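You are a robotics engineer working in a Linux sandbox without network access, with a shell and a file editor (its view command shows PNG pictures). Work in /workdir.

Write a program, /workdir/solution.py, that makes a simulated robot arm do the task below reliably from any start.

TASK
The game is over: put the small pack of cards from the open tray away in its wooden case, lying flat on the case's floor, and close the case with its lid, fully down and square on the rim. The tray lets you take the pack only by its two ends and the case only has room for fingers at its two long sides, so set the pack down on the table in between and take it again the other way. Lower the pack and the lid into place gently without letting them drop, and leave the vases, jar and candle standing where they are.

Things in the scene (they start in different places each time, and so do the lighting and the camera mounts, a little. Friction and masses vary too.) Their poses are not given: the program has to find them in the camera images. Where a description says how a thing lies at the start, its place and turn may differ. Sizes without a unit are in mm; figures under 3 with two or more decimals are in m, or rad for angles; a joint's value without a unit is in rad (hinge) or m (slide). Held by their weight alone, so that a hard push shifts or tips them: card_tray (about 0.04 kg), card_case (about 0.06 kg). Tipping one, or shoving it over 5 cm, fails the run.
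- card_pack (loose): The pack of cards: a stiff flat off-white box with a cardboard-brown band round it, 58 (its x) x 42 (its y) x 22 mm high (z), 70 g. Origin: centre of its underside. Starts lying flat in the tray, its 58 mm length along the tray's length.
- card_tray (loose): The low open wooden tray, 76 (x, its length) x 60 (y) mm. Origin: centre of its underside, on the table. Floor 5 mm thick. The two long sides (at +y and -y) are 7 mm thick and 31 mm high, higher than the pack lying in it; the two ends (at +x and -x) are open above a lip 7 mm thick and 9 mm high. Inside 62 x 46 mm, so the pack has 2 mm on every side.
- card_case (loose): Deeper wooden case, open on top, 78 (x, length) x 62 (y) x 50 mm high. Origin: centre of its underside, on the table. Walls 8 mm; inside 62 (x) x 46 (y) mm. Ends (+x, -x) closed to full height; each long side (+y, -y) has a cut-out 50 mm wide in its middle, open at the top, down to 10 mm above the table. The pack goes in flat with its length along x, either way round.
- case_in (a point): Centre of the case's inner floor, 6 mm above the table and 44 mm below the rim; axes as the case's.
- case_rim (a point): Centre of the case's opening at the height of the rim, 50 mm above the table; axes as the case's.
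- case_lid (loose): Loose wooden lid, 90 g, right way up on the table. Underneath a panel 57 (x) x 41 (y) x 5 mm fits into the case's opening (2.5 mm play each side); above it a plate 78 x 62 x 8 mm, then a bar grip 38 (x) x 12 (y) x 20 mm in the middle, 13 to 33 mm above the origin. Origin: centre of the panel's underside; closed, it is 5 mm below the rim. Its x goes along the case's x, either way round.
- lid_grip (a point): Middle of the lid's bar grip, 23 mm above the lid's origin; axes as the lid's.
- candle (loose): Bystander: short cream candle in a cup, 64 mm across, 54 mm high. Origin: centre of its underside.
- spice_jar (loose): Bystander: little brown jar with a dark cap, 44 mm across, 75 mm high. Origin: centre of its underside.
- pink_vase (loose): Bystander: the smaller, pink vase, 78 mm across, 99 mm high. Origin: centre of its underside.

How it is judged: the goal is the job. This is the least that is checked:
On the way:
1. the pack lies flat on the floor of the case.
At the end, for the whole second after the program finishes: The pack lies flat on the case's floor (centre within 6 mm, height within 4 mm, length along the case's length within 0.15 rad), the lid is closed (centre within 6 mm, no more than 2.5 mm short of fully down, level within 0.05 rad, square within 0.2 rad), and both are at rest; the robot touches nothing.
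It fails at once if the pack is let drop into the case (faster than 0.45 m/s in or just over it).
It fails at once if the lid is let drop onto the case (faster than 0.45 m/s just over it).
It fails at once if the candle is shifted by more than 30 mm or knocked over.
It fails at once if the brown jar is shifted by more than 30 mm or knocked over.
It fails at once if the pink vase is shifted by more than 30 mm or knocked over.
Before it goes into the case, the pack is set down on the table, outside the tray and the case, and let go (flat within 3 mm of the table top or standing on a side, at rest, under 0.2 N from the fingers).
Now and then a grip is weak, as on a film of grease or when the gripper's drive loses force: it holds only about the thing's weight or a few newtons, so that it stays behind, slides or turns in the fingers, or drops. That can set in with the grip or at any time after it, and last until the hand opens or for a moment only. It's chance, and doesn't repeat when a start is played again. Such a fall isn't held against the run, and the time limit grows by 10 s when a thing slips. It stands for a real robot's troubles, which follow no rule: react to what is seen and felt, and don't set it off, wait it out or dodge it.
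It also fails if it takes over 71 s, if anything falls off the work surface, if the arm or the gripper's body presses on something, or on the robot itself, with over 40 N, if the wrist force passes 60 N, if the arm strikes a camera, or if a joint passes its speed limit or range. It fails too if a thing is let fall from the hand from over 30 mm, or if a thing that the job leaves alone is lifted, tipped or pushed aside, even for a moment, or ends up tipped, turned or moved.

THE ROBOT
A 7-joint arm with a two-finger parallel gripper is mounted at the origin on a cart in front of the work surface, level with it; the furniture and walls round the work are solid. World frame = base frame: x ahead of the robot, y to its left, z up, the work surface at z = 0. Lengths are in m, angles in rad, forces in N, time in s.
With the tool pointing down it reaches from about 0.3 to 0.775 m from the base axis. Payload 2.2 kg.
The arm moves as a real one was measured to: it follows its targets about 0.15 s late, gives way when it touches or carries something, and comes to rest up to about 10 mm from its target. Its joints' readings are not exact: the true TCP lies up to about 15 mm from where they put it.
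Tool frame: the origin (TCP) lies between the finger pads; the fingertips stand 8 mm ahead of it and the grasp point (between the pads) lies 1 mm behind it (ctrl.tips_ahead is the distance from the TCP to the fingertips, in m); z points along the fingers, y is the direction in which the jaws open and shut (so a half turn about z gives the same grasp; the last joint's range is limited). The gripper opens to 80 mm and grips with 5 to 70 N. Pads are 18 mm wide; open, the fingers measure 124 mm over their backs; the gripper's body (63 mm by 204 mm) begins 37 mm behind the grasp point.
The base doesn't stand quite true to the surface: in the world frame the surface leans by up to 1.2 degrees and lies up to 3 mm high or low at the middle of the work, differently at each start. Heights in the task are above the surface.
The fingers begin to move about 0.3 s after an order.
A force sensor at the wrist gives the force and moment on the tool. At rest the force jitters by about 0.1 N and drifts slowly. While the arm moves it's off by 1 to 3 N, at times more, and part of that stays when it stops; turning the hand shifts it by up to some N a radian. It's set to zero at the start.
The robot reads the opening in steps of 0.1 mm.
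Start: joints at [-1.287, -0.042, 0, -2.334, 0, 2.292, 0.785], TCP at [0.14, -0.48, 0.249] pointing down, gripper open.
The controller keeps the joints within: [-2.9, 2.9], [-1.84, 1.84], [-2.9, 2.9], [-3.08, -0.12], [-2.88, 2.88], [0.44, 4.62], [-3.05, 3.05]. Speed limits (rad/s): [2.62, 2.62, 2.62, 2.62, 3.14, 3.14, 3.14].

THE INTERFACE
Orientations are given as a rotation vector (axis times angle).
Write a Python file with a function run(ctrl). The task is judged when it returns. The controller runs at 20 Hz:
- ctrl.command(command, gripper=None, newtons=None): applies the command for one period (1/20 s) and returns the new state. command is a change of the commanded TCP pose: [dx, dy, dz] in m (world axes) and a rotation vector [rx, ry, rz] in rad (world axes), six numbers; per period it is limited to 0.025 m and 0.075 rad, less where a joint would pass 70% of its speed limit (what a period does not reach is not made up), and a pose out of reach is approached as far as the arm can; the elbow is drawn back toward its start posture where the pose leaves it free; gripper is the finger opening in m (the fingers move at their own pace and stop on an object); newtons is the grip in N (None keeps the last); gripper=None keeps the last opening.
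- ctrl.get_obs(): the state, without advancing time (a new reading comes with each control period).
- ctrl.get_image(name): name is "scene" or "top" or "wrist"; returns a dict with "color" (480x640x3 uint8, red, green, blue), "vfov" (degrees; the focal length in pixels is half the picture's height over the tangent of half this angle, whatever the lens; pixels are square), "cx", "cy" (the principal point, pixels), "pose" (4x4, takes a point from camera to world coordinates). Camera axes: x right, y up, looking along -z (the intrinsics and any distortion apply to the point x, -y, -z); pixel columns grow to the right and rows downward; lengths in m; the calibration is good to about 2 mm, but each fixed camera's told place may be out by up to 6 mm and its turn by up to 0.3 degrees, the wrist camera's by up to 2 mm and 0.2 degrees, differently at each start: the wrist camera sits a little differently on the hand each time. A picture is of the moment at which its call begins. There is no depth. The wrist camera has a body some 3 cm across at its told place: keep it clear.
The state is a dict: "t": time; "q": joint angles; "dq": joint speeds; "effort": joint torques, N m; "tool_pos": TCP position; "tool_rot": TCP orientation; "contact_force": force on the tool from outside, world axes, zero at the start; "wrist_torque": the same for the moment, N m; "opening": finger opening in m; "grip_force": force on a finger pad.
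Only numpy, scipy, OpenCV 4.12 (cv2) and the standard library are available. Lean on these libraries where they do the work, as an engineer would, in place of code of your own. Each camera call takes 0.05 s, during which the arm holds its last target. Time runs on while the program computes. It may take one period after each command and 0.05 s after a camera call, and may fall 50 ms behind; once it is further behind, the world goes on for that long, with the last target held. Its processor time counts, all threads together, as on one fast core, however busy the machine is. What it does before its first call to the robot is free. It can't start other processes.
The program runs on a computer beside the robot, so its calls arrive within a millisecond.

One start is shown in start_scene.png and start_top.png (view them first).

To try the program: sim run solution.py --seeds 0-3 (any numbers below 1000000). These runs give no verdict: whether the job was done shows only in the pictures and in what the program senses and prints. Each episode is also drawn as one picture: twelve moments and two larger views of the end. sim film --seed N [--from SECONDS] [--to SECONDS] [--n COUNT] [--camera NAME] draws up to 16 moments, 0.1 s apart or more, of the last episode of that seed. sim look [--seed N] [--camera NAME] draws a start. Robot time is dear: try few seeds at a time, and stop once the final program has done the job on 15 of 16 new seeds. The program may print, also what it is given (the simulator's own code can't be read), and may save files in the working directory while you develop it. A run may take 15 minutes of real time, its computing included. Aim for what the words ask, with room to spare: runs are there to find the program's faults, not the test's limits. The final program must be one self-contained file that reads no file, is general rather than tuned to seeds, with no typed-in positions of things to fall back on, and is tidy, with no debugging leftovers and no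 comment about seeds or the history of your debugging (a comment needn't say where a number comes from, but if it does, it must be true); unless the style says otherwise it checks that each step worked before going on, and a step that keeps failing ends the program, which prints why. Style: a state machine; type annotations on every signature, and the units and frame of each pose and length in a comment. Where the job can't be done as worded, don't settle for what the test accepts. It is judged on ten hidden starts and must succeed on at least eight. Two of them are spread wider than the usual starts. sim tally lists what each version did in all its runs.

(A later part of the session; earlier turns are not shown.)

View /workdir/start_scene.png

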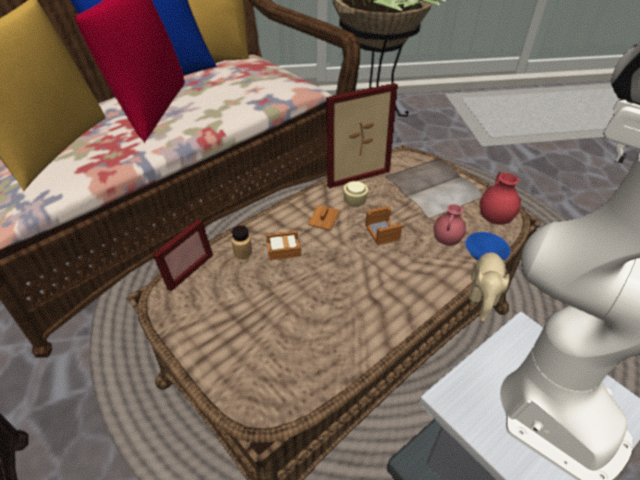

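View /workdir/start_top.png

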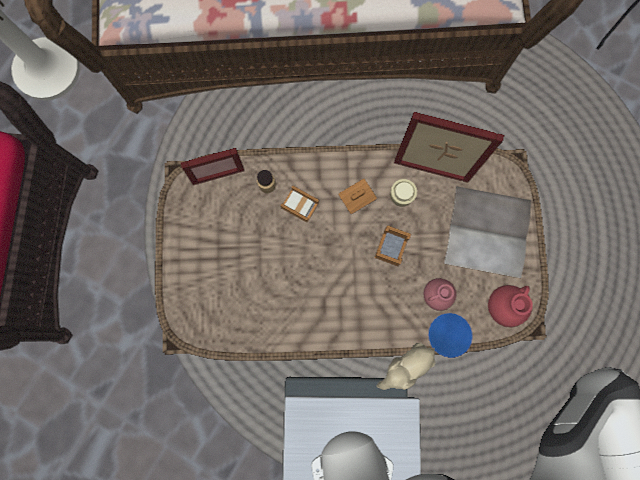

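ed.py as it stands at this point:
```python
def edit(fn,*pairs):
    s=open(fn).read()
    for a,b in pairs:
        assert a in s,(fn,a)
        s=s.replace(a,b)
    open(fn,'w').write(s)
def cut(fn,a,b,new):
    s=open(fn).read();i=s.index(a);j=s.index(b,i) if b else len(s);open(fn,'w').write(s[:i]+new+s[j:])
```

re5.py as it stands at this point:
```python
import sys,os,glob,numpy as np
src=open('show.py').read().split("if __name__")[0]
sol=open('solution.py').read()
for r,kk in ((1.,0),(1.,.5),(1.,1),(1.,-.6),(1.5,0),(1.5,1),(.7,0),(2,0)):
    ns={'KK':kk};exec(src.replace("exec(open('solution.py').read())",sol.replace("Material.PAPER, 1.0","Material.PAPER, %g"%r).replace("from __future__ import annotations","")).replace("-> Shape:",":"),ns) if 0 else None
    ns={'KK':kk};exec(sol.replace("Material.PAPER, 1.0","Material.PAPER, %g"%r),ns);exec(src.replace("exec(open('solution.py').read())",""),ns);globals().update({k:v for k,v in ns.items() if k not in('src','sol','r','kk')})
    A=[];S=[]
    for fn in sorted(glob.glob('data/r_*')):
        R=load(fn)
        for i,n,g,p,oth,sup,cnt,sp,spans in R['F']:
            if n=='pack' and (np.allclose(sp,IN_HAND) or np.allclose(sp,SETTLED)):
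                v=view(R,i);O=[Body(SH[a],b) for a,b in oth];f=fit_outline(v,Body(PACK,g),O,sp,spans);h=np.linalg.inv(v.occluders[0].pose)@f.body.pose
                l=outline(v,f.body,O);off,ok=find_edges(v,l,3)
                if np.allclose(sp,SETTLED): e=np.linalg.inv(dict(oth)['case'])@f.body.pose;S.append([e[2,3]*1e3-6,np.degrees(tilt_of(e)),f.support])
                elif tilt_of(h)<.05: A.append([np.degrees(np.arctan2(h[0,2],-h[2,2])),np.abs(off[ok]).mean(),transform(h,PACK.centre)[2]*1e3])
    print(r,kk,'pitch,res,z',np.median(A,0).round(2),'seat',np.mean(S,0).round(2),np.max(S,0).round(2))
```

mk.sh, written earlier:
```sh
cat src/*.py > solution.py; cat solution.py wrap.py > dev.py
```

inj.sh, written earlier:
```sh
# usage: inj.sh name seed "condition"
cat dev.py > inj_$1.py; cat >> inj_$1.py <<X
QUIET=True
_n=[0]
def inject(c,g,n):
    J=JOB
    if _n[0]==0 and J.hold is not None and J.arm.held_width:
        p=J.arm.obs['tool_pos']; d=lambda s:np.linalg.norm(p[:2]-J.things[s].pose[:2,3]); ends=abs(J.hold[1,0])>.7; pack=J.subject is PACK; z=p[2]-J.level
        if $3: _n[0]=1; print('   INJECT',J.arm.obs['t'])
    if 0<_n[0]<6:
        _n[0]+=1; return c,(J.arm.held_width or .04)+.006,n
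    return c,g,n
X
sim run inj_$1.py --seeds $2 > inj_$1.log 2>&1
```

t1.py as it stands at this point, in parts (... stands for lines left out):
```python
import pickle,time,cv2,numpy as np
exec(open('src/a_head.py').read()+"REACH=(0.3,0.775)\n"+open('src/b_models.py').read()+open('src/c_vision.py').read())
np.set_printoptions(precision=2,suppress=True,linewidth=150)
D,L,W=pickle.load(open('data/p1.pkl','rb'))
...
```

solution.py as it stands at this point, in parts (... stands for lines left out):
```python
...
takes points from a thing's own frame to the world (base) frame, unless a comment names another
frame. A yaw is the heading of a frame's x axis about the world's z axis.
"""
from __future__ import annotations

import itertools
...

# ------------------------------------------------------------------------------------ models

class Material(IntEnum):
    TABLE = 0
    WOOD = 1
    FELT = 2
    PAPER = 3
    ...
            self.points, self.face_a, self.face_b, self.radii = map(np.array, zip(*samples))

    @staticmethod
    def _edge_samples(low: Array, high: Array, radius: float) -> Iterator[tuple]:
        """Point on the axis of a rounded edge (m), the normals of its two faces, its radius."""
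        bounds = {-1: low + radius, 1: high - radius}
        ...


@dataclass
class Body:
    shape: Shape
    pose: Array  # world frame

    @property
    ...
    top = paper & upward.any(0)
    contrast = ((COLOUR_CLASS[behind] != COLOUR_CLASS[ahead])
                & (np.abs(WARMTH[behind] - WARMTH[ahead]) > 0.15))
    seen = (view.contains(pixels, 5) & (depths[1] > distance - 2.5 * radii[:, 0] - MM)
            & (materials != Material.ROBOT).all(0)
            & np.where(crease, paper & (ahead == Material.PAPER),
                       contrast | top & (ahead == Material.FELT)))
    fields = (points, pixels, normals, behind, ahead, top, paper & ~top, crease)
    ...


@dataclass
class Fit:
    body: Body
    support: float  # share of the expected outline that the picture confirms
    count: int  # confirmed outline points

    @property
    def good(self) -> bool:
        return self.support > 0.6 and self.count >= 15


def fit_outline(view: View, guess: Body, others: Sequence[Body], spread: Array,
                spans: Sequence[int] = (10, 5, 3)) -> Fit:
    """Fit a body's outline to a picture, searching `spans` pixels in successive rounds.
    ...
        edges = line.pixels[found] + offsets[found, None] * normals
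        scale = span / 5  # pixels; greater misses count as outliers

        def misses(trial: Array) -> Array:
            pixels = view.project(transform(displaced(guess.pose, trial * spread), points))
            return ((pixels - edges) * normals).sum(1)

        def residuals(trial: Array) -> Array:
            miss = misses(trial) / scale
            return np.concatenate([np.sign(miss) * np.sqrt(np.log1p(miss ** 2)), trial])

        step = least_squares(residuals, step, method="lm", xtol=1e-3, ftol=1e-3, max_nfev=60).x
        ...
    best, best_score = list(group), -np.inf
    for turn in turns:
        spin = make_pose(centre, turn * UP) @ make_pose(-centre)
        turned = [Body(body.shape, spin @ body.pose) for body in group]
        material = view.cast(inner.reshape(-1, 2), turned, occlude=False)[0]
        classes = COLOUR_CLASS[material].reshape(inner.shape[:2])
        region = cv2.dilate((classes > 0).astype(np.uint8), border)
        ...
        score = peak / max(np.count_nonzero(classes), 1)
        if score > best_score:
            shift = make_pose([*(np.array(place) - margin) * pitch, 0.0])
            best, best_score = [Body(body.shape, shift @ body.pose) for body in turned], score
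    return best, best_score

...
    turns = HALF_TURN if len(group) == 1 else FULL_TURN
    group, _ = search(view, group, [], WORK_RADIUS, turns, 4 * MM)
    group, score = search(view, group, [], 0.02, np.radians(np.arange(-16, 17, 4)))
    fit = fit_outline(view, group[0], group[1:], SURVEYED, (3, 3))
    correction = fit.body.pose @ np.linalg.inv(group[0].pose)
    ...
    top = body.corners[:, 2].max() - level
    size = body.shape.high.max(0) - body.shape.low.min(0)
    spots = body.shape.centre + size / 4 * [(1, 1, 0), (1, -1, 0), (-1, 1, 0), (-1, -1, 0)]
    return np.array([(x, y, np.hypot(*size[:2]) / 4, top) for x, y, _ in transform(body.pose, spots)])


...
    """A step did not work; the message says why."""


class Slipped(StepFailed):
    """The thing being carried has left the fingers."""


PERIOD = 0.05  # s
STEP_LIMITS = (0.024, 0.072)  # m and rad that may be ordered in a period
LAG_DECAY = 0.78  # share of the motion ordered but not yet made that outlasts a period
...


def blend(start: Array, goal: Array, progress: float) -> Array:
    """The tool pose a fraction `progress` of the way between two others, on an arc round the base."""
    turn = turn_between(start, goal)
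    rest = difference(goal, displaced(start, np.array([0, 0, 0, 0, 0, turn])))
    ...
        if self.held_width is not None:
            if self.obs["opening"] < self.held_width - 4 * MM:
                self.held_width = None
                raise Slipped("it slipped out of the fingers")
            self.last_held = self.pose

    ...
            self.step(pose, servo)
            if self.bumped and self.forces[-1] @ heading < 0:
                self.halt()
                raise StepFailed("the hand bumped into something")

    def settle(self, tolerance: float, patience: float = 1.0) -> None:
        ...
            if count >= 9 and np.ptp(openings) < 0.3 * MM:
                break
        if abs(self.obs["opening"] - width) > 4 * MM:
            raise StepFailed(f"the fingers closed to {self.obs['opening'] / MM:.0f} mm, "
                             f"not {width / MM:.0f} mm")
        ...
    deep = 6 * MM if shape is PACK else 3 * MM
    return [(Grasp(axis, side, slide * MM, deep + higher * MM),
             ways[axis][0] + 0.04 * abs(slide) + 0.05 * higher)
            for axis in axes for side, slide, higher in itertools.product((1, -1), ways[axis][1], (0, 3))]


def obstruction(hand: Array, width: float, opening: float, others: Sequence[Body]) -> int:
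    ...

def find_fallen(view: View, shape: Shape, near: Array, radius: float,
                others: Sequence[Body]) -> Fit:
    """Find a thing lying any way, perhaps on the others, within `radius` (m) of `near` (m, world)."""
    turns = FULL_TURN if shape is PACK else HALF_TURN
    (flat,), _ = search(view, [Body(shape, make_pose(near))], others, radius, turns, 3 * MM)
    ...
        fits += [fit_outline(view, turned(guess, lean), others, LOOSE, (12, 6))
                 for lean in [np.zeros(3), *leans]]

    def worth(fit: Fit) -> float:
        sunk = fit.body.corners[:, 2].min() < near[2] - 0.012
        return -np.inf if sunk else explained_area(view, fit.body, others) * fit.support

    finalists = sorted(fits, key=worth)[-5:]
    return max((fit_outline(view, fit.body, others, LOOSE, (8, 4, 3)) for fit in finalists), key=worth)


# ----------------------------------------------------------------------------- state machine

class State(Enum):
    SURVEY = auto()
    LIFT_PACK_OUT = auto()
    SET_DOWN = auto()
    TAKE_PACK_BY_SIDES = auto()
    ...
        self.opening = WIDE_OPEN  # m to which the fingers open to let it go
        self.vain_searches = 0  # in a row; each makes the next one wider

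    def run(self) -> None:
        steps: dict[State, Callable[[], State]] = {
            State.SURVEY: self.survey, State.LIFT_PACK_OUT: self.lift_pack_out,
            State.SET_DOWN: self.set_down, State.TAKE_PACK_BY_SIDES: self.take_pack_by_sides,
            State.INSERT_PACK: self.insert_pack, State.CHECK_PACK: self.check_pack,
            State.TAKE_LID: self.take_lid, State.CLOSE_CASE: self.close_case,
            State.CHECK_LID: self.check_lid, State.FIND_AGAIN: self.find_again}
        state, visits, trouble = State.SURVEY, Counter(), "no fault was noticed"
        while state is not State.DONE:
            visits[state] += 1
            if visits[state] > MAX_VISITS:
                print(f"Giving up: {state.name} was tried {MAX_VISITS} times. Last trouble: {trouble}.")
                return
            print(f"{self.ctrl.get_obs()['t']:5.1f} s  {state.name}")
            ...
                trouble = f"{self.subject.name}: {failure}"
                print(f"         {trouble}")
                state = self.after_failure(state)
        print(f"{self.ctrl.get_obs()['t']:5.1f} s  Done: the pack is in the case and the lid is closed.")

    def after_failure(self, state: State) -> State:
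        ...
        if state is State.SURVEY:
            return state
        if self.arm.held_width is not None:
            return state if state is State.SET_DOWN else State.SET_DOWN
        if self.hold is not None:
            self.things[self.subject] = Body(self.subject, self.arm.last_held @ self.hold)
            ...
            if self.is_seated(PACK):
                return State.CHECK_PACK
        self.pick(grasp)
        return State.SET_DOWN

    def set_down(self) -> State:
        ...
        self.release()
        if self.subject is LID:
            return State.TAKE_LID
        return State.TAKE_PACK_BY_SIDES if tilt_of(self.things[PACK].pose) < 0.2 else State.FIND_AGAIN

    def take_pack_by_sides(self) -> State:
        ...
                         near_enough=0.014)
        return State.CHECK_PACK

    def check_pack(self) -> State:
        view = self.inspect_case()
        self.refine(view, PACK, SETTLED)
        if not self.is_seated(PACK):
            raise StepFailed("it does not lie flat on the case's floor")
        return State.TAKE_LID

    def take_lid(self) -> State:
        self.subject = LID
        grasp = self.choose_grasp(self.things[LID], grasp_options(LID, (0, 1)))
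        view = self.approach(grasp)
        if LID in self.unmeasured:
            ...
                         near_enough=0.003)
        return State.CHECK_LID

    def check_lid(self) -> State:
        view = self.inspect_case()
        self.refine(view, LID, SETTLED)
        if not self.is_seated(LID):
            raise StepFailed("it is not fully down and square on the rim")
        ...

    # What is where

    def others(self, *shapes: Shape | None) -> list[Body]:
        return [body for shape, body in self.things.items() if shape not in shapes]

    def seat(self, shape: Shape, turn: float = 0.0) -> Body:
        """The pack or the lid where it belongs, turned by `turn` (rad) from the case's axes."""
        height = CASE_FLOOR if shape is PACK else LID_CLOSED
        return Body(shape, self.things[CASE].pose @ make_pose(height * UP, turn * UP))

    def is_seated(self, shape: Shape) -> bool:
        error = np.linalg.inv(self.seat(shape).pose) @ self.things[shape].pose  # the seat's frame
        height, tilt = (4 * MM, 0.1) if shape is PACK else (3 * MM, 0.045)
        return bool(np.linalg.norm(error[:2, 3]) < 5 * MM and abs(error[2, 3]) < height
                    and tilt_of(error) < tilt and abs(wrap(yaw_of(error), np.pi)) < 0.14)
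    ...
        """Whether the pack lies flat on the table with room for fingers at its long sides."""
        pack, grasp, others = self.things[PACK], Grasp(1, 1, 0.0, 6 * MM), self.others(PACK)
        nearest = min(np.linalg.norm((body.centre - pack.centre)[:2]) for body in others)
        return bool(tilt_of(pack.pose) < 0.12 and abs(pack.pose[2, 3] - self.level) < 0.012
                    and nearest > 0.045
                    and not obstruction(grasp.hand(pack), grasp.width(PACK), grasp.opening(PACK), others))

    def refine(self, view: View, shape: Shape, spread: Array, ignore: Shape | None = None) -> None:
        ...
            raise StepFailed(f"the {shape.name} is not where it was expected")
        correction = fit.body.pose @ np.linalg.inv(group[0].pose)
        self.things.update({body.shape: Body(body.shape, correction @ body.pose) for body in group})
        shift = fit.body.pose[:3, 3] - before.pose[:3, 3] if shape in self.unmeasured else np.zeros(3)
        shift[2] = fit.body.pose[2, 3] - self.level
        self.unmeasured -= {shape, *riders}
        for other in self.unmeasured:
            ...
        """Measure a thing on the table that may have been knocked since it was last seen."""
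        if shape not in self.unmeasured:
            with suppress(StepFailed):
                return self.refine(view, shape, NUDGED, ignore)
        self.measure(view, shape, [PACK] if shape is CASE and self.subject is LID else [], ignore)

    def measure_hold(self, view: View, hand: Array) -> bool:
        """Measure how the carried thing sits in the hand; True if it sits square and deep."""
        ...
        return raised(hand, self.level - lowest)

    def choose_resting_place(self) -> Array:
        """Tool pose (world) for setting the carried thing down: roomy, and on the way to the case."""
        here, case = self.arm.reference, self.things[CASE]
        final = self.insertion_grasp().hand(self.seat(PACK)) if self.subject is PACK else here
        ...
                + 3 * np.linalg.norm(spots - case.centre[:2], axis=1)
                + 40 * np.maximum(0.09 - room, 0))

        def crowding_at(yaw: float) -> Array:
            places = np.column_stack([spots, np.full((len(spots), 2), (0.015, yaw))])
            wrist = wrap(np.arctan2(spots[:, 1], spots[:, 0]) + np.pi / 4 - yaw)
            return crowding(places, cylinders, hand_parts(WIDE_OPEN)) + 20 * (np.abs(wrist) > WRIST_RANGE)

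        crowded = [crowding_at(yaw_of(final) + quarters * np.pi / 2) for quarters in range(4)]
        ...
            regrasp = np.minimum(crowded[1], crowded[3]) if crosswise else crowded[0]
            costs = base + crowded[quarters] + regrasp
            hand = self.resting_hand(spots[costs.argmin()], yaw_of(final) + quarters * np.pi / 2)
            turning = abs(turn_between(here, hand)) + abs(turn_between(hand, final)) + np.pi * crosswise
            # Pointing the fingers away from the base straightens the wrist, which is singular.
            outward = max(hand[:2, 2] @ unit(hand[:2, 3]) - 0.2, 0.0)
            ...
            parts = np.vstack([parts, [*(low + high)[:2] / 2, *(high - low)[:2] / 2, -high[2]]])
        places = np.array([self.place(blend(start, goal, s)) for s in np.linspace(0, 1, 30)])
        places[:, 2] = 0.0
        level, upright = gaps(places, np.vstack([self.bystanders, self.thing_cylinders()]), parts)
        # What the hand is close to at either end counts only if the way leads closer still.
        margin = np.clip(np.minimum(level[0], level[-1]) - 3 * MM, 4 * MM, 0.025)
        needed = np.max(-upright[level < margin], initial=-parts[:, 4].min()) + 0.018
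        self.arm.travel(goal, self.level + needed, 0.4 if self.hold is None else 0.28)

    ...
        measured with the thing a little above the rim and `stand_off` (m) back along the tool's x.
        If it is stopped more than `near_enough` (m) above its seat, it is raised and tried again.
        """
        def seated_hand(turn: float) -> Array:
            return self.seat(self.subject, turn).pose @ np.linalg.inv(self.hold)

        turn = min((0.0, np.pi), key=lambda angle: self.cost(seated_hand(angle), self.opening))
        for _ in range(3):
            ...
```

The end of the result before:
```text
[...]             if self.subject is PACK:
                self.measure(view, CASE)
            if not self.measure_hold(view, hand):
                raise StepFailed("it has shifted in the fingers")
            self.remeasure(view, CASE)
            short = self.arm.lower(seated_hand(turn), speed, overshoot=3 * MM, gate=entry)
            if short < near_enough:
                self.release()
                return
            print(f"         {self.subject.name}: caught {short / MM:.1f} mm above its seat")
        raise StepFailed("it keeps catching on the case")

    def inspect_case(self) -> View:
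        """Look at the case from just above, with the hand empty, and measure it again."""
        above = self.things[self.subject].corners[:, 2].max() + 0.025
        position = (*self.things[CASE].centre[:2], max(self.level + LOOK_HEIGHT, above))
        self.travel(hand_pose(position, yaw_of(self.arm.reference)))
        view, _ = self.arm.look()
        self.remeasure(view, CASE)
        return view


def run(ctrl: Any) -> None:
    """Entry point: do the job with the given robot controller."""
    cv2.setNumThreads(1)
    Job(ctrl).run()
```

```bash
cd /workdir && cat show.py inj.sh; python3 show.py data/r_6586795074.pkl "[10,11,12,13]"; awk 'length>100{print FILENAME":"FNR": "length}' src/*.py
```

View /workdir/m.png

```text
import sys,pickle,glob
exec(open('solution.py').read())
from ident import plot
SH={s.name:s for s in (PACK,TRAY,CASE,LID)}
def load(a): return pickle.load(open(a if a.endswith('pkl') else sorted(glob.glob('data/r_*'),key=__import__('os').path.getmtime)[int(a)],'rb'))
def view(R,i):
    n,im,o=R['I'][i]; n0,im0,o0=R['I'][0]
    mount=np.linalg.inv(make_pose(o0['tool_pos'],o0['tool_rot']))@im0['pose']
    return View(im,Body(gripper_shape(o['opening']),im['pose']@np.linalg.inv(mount)) if n=='wrist' else None)
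def pics(R,idx):
    outs=[]
    for i in idx:
        v=view(R,i); o=np.ascontiguousarray(R['I'][i][1]['color'][...,::-1]).copy(); last={}
        for f in R['F']:
            if f[0]==i: last[f[1]]=f
        for f in last.values():
            l=outline(v,Body(SH[f[1]],f[3]),[Body(SH[n],p) for n,p in f[4]])
            if len(l.pixels):
                off,ok=find_edges(v,l,3)
                for p,k in zip(l.pixels,ok&(np.abs(off)<1.3)): cv2.circle(o,tuple(p.round().astype(int)),1,(0,255,0) if k else (0,0,255),-1)
        cv2.putText(o,'%d t=%.1f'%(i,R['I'][i][2]['t']),(5,20),0,.7,(255,255,255),2); outs.append(o)
    while len(outs)%3: outs.append(0*o)
    cv2.imwrite('m.png',np.vstack([np.hstack(outs[k:k+3]) for k in range(0,len(outs),3)]))
def curves(R,t0=0,t1=99):
    L=[l for l in R['L'] if t0<=l['t']<=t1];t=np.array([l['t'] for l in L]);g=lambda k:np.array([l[k] for l in L])
    e=np.array([difference(l['ref'],make_pose(l['tool_pos'],l['tool_rot'])) for l in L])
    plot([([g('tool_pos')[:,2]-.07],.07),([e[:,0],e[:,1]],.005),([e[:,2]],.01),(list(e[:,3:].T),.03),(list(g('contact_force').T),8),([g('opening')*1e3-40,g('grip_force')-40],42)],'m2.png',t)
if __name__=='__main__':
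    R=load(sys.argv[1]); 
    if sys.argv[2]!='-': pics(R,eval(sys.argv[2]))
    curves(R,*map(float,sys.argv[3:]))
# usage: inj.sh name seed "condition"
cat dev.py > inj_$1.py; cat >> inj_$1.py <<X
QUIET=True
_n=[0]
def inject(c,g,n):
    J=JOB
    if _n[0]==0 and J.hold is not None and J.arm.held_width:
        p=J.arm.obs['tool_pos']; d=lambda s:np.linalg.norm(p[:2]-J.things[s].pose[:2,3]); ends=abs(J.hold[1,0])>.7; pack=J.subject is PACK; z=p[2]-J.level
        if $3: _n[0]=1; print('   INJECT',J.arm.obs['t'])
    if 0<_n[0]<6:
        _n[0]+=1; return c,(J.arm.held_width or .04)+.006,n
    return c,g,n
X
sim run inj_$1.py --seeds $2 > inj_$1.log 2>&1
src/d_scene.py:83: 102
src/e_arm.py:65: 102
src/f_plan.py:45: 106
src/f_plan.py:81: 102
src/f_plan.py:107: 103
src/g_job.py:49: 104
src/g_job.py:58: 105
src/g_job.py:111: 102
src/g_job.py:218: 106
src/g_job.py:243: 102
src/g_job.py:322: 102
src/g_job.py:337: 106
src/g_job.py:346: 104
```

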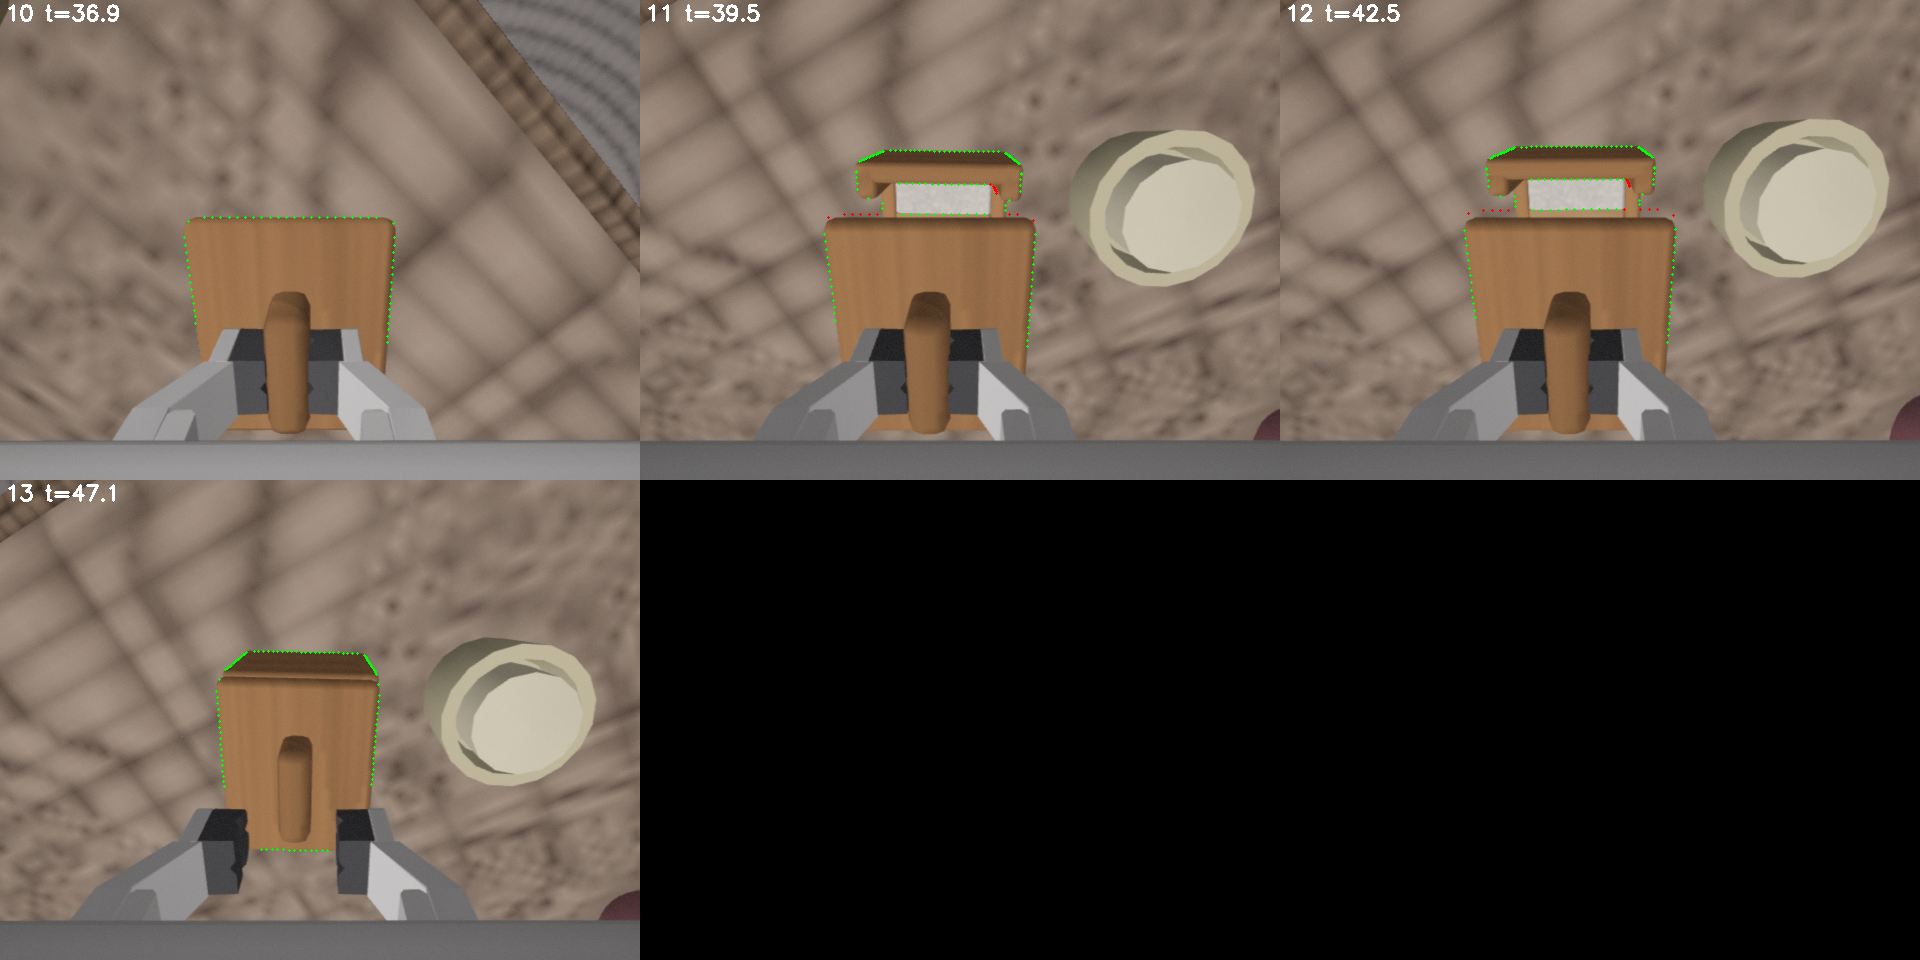

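```bash
cd /workdir && cp solution.py old_solution.py && cat > e9.py <<'X'
from ed import *
edit('src/c_vision.py',
("""    seen = (view.contains(pixels, 5) & (depths[1] > distance - 2.5 * radii[:, 0] - MM)
            & (materials != Material.ROBOT).all(0)
""","""    # A wooden edge in front of the pack's brown band would be mistaken for the band's own edge.
    packs = [other for other in others if other.shape is PACK]
    backdrop, _ = view.cast(pixels - 2 * step * normals, packs, occlude=False)
    seen = (view.contains(pixels, 5) & (depths[1] > distance - 2.5 * radii[:, 0] - MM)
            & (materials != Material.ROBOT).all(0) & (backdrop != Material.BAND)
"""),
("""        turned = [Body(body.shape, spin @ body.pose) for body in group]
        material = view.cast(inner.reshape(-1, 2), turned, occlude=False)[0]""",
"""        spun = [Body(body.shape, spin @ body.pose) for body in group]
        material = view.cast(inner.reshape(-1, 2), spun, occlude=False)[0]"""),
("for body in turned], score","for body in spun], score"),
("def _edge_samples","def _edge_samples") if False else ("class Fit:\n",'class Fit:\n    """A body as measured in a picture, and how well the picture bears it out."""\n'),
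("    def good(self) -> bool:\n",'    def good(self) -> bool:\n        """Whether the fit can be relied on."""\n'),
("        def misses(trial: Array) -> Array:\n",'        def misses(trial: Array) -> Array:\n            """Distances (pixels) from the outline to the edges found, across the edges."""\n'),
("        def residuals(trial: Array) -> Array:\n",'        def residuals(trial: Array) -> Array:\n            """The misses under a Cauchy loss, and the departure from the guess."""\n'),
)
edit('src/b_models.py',
("class Material(IntEnum):\n",'class Material(IntEnum):\n    """What a camera can see at a pixel."""\n'),
("class Body:\n",'class Body:\n    """A shape at a pose."""\n'),
("Iterator[tuple]:","Iterator[tuple]:"),
)
edit('src/d_scene.py',
("""    cream = ramp(view.brightness, 0.1, 0.3) * ramp(view.greenness, 0.0, 0.025) \\
        * ramp(view.warmth, 0.1, 0.0)
    dark = ramp(view.brightness, -0.4, -0.65) * ramp(view.warmth, 0.15, 0.05) \\
        * ramp(view.greenness, -0.25, -0.18)
    red = ramp(view.greenness, -0.1, -0.16) * ramp(view.warmth, -0.25, -0.15)
""","""    warmth, greenness, brightness = view.warmth, view.greenness, view.brightness
    cream = ramp(brightness, 0.1, 0.3) * ramp(greenness, 0.0, 0.025) * ramp(warmth, 0.1, 0.0)
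    dark = ramp(brightness, -0.4, -0.65) * ramp(warmth, 0.15, 0.05) * ramp(greenness, -0.25, -0.18)
    red = ramp(greenness, -0.1, -0.16) * ramp(warmth, -0.25, -0.15)
"""),
("""    return np.array([(x, y, np.hypot(*size[:2]) / 4, top) for x, y, _ in transform(body.pose, spots)])""",
"""    radius = np.hypot(*size[:2]) / 4
    return np.array([(x, y, radius, top) for x, y, _ in transform(body.pose, spots)])"""),
)
edit('src/e_arm.py',
('''class Slipped(StepFailed):
    """The thing being carried has left the fingers."""


''',''),
("raise Slipped(","raise StepFailed("),
("The tool pose a fraction `progress` of the way between two others, on an arc round the base.","The tool pose (world) a share `progress` of the way from one to another, round the base."),
)
edit('src/f_plan.py',
("""            for axis in axes for side, slide, higher in itertools.product((1, -1), ways[axis][1], (0, 3))]""",
"""            for axis in axes
            for side, slide, higher in itertools.product((1, -1), ways[axis][1], (0, 3))]"""),
("Find a thing lying any way, perhaps on the others, within `radius` (m) of `near` (m, world).","Find a thing lying any way, even on the others, within `radius` (m) of `near` (m, world)."),
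("    def worth(fit: Fit) -> float:\n",'    def worth(fit: Fit) -> float:\n        """How much of the picture a fit explains; nothing can lie below the table."""\n'),
("""    finalists = sorted(fits, key=worth)[-5:]
    return max((fit_outline(view, fit.body, others, LOOSE, (8, 4, 3)) for fit in finalists), key=worth)""",
"""    finalists = [fit_outline(view, fit.body, others, LOOSE, (8, 4, 3))
                 for fit in sorted(fits, key=worth)[-5:]]
    return max(finalists, key=worth)"""),
)
edit('src/g_job.py',
("class State(Enum):\n",'class State(Enum):\n    """The steps of the job in their usual order, and the search for a thing that went astray."""\n'),
("    def run(self) -> None:\n",'    def run(self) -> None:\n        """Go from state to state until the job is done or one state has been tried too often."""\n'),
("""                print(f"Giving up: {state.name} was tried {MAX_VISITS} times. Last trouble: {trouble}.")""",
"""                print(f"Giving up after {MAX_VISITS} tries of {state.name}. Last fault: {trouble}")"""),
('"no fault was noticed"','"none noticed"'),
("""        print(f"{self.ctrl.get_obs()['t']:5.1f} s  Done: the pack is in the case and the lid is closed.")""",
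"""        print(f"{self.ctrl.get_obs()['t']:5.1f} s  Done: the pack is in the case, the lid closed.")"""),
("return state if state is State.SET_DOWN else State.SET_DOWN","return State.SET_DOWN"),
("""        return State.TAKE_PACK_BY_SIDES if tilt_of(self.things[PACK].pose) < 0.2 else State.FIND_AGAIN""",
"""        flat = tilt_of(self.things[PACK].pose) < 0.2
        return State.TAKE_PACK_BY_SIDES if flat else State.FIND_AGAIN"""),
("    def check_pack(self) -> State:\n",'    def check_pack(self) -> State:\n        """Check that the pack lies flat on the case\'s floor."""\n'),
("    def take_lid(self) -> State:\n",'    def take_lid(self) -> State:\n        """Take the lid by its bar."""\n'),
("    def check_lid(self) -> State:\n",'    def check_lid(self) -> State:\n        """Check that the lid is closed, with the hand clear of it."""\n'),
("-> list[Body]:\n        return [body for shape",'-> list[Body]:\n        """All the things but the given ones."""\n        return [body for shape'),
("    def is_seated(self, shape: Shape) -> bool:\n",'    def is_seated(self, shape: Shape) -> bool:\n        """Whether the pack or the lid was last measured where it belongs."""\n'),
("""        return bool(tilt_of(pack.pose) < 0.12 and abs(pack.pose[2, 3] - self.level) < 0.012
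                    and nearest > 0.045
                    and not obstruction(grasp.hand(pack), grasp.width(PACK), grasp.opening(PACK), others))""",
"""        hits = obstruction(grasp.hand(pack), grasp.width(PACK), grasp.opening(PACK), others)
        return bool(tilt_of(pack.pose) < 0.12 and abs(pack.pose[2, 3] - self.level) < 0.012
                    and nearest > 0.045 and not hits)"""),
("""        shift = fit.body.pose[:3, 3] - before.pose[:3, 3] if shape in self.unmeasured else np.zeros(3)
""","""        shift = (fit.body.pose - before.pose)[:3, 3] * (shape in self.unmeasured)  # m, world
"""),
("""                return self.refine(view, shape, NUDGED, ignore)
""","""                self.refine(view, shape, NUDGED, ignore)
                return
"""),
("Tool pose (world) for setting the carried thing down: roomy, and on the way to the case.","Tool pose (world) to set the carried thing down at: roomy, and on the way to the case."),
("        def crowding_at(yaw: float) -> Array:\n",'        def crowding_at(yaw: float) -> Array:\n            """Cost of having the open hand down at each spot, turned to `yaw` (rad)."""\n'),
("""            return crowding(places, cylinders, hand_parts(WIDE_OPEN)) + 20 * (np.abs(wrist) > WRIST_RANGE)""",
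"""            return (crowding(places, cylinders, hand_parts(WIDE_OPEN))
                    + 20 * (np.abs(wrist) > WRIST_RANGE))"""),
("""            turning = abs(turn_between(here, hand)) + abs(turn_between(hand, final)) + np.pi * crosswise""",
"""            turning = (abs(turn_between(here, hand)) + abs(turn_between(hand, final))
                       + np.pi * crosswise)"""),
("        def seated_hand(turn: float) -> Array:\n",'        def seated_hand(turn: float) -> Array:\n            """Tool pose (world) that seats the thing, turned by `turn` (rad) from the case."""\n'),
("""        level, upright = gaps(places, np.vstack([self.bystanders, self.thing_cylinders()]), parts)
        # What the hand is close to at either end counts only if the way leads closer still.
        margin = np.clip(np.minimum(level[0], level[-1]) - 3 * MM, 4 * MM, 0.025)
        needed = np.max(-upright[level < margin], initial=-parts[:, 4].min()) + 0.018""",
"""        aside, above = gaps(places, np.vstack([self.bystanders, self.thing_cylinders()]), parts)
        # What the hand is close to at either end counts only if the way leads closer still.
        margin = np.clip(np.minimum(aside[0], aside[-1]) - 3 * MM, 4 * MM, 0.025)
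        needed = np.max(-above[aside < margin], initial=-parts[:, 4].min()) + 0.018"""),
)
X
python3 e9.py && sh mk.sh && awk 'length>100{print FILENAME":"FNR": "length}' src/*.py; python3 -m pyflakes solution.py 2>&1 | head
cat > re5.py <<'X'
exec(open('show.py').read().split("if __name__")[0])
import os
np.set_printoptions(precision=1,suppress=True,linewidth=170)
O={}; exec(open('old_solution.py').read().replace('from __future__ import annotations',''),O)
OS={s.name:s for s in (O['PACK'],O['TRAY'],O['CASE'],O['LID'])}
for fn in sorted(glob.glob('data/r_*'),key=os.path.getmtime)[-16:]:
    R=load(fn)
    for f in R['F']:
        if len(f)<9 or f[1]=='pack' or np.allclose(f[7],LOOSE) or np.allclose(f[7],SURVEYED): continue
        v=view(R,f[0])
        a=fit_outline(v,Body(SH[f[1]],f[2]),[Body(SH[n],p) for n,p in f[4]],f[7],f[8])
        b=O['fit_outline'](v,O['Body'](OS[f[1]],f[2]),[O['Body'](OS[n],p) for n,p in f[4]],f[7],f[8])
        d=difference(a.body.pose,b.body.pose)
        if np.abs(d[:3]).max()>1e-4: print(fn,f[0],f[1],'new-guess',difference(a.body.pose,f[2])[:3]*1e3,'old-guess',difference(b.body.pose,f[2])[:3]*1e3,'%.2f %d | %.2f %d'%(a.support,a.count,b.support,b.count))
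X
python3 re5.py
```

```text
data/r_5965001068.pkl 18 lid new-guess [ 0.1 -0.1 -0.1] old-guess [-0.2 -0.  -0.2] 0.97 39 | 0.98 51
data/r_6586795074.pkl 11 lid new-guess [-0.1 -0.1 -0. ] old-guess [ 0.9 -0.5  0.1] 1.00 37 | 0.82 41
data/r_6586795074.pkl 12 lid new-guess [-0.9  0.4 -0.1] old-guess [ 1.2 -0.6 -0.1] 1.00 37 | 0.80 41
```

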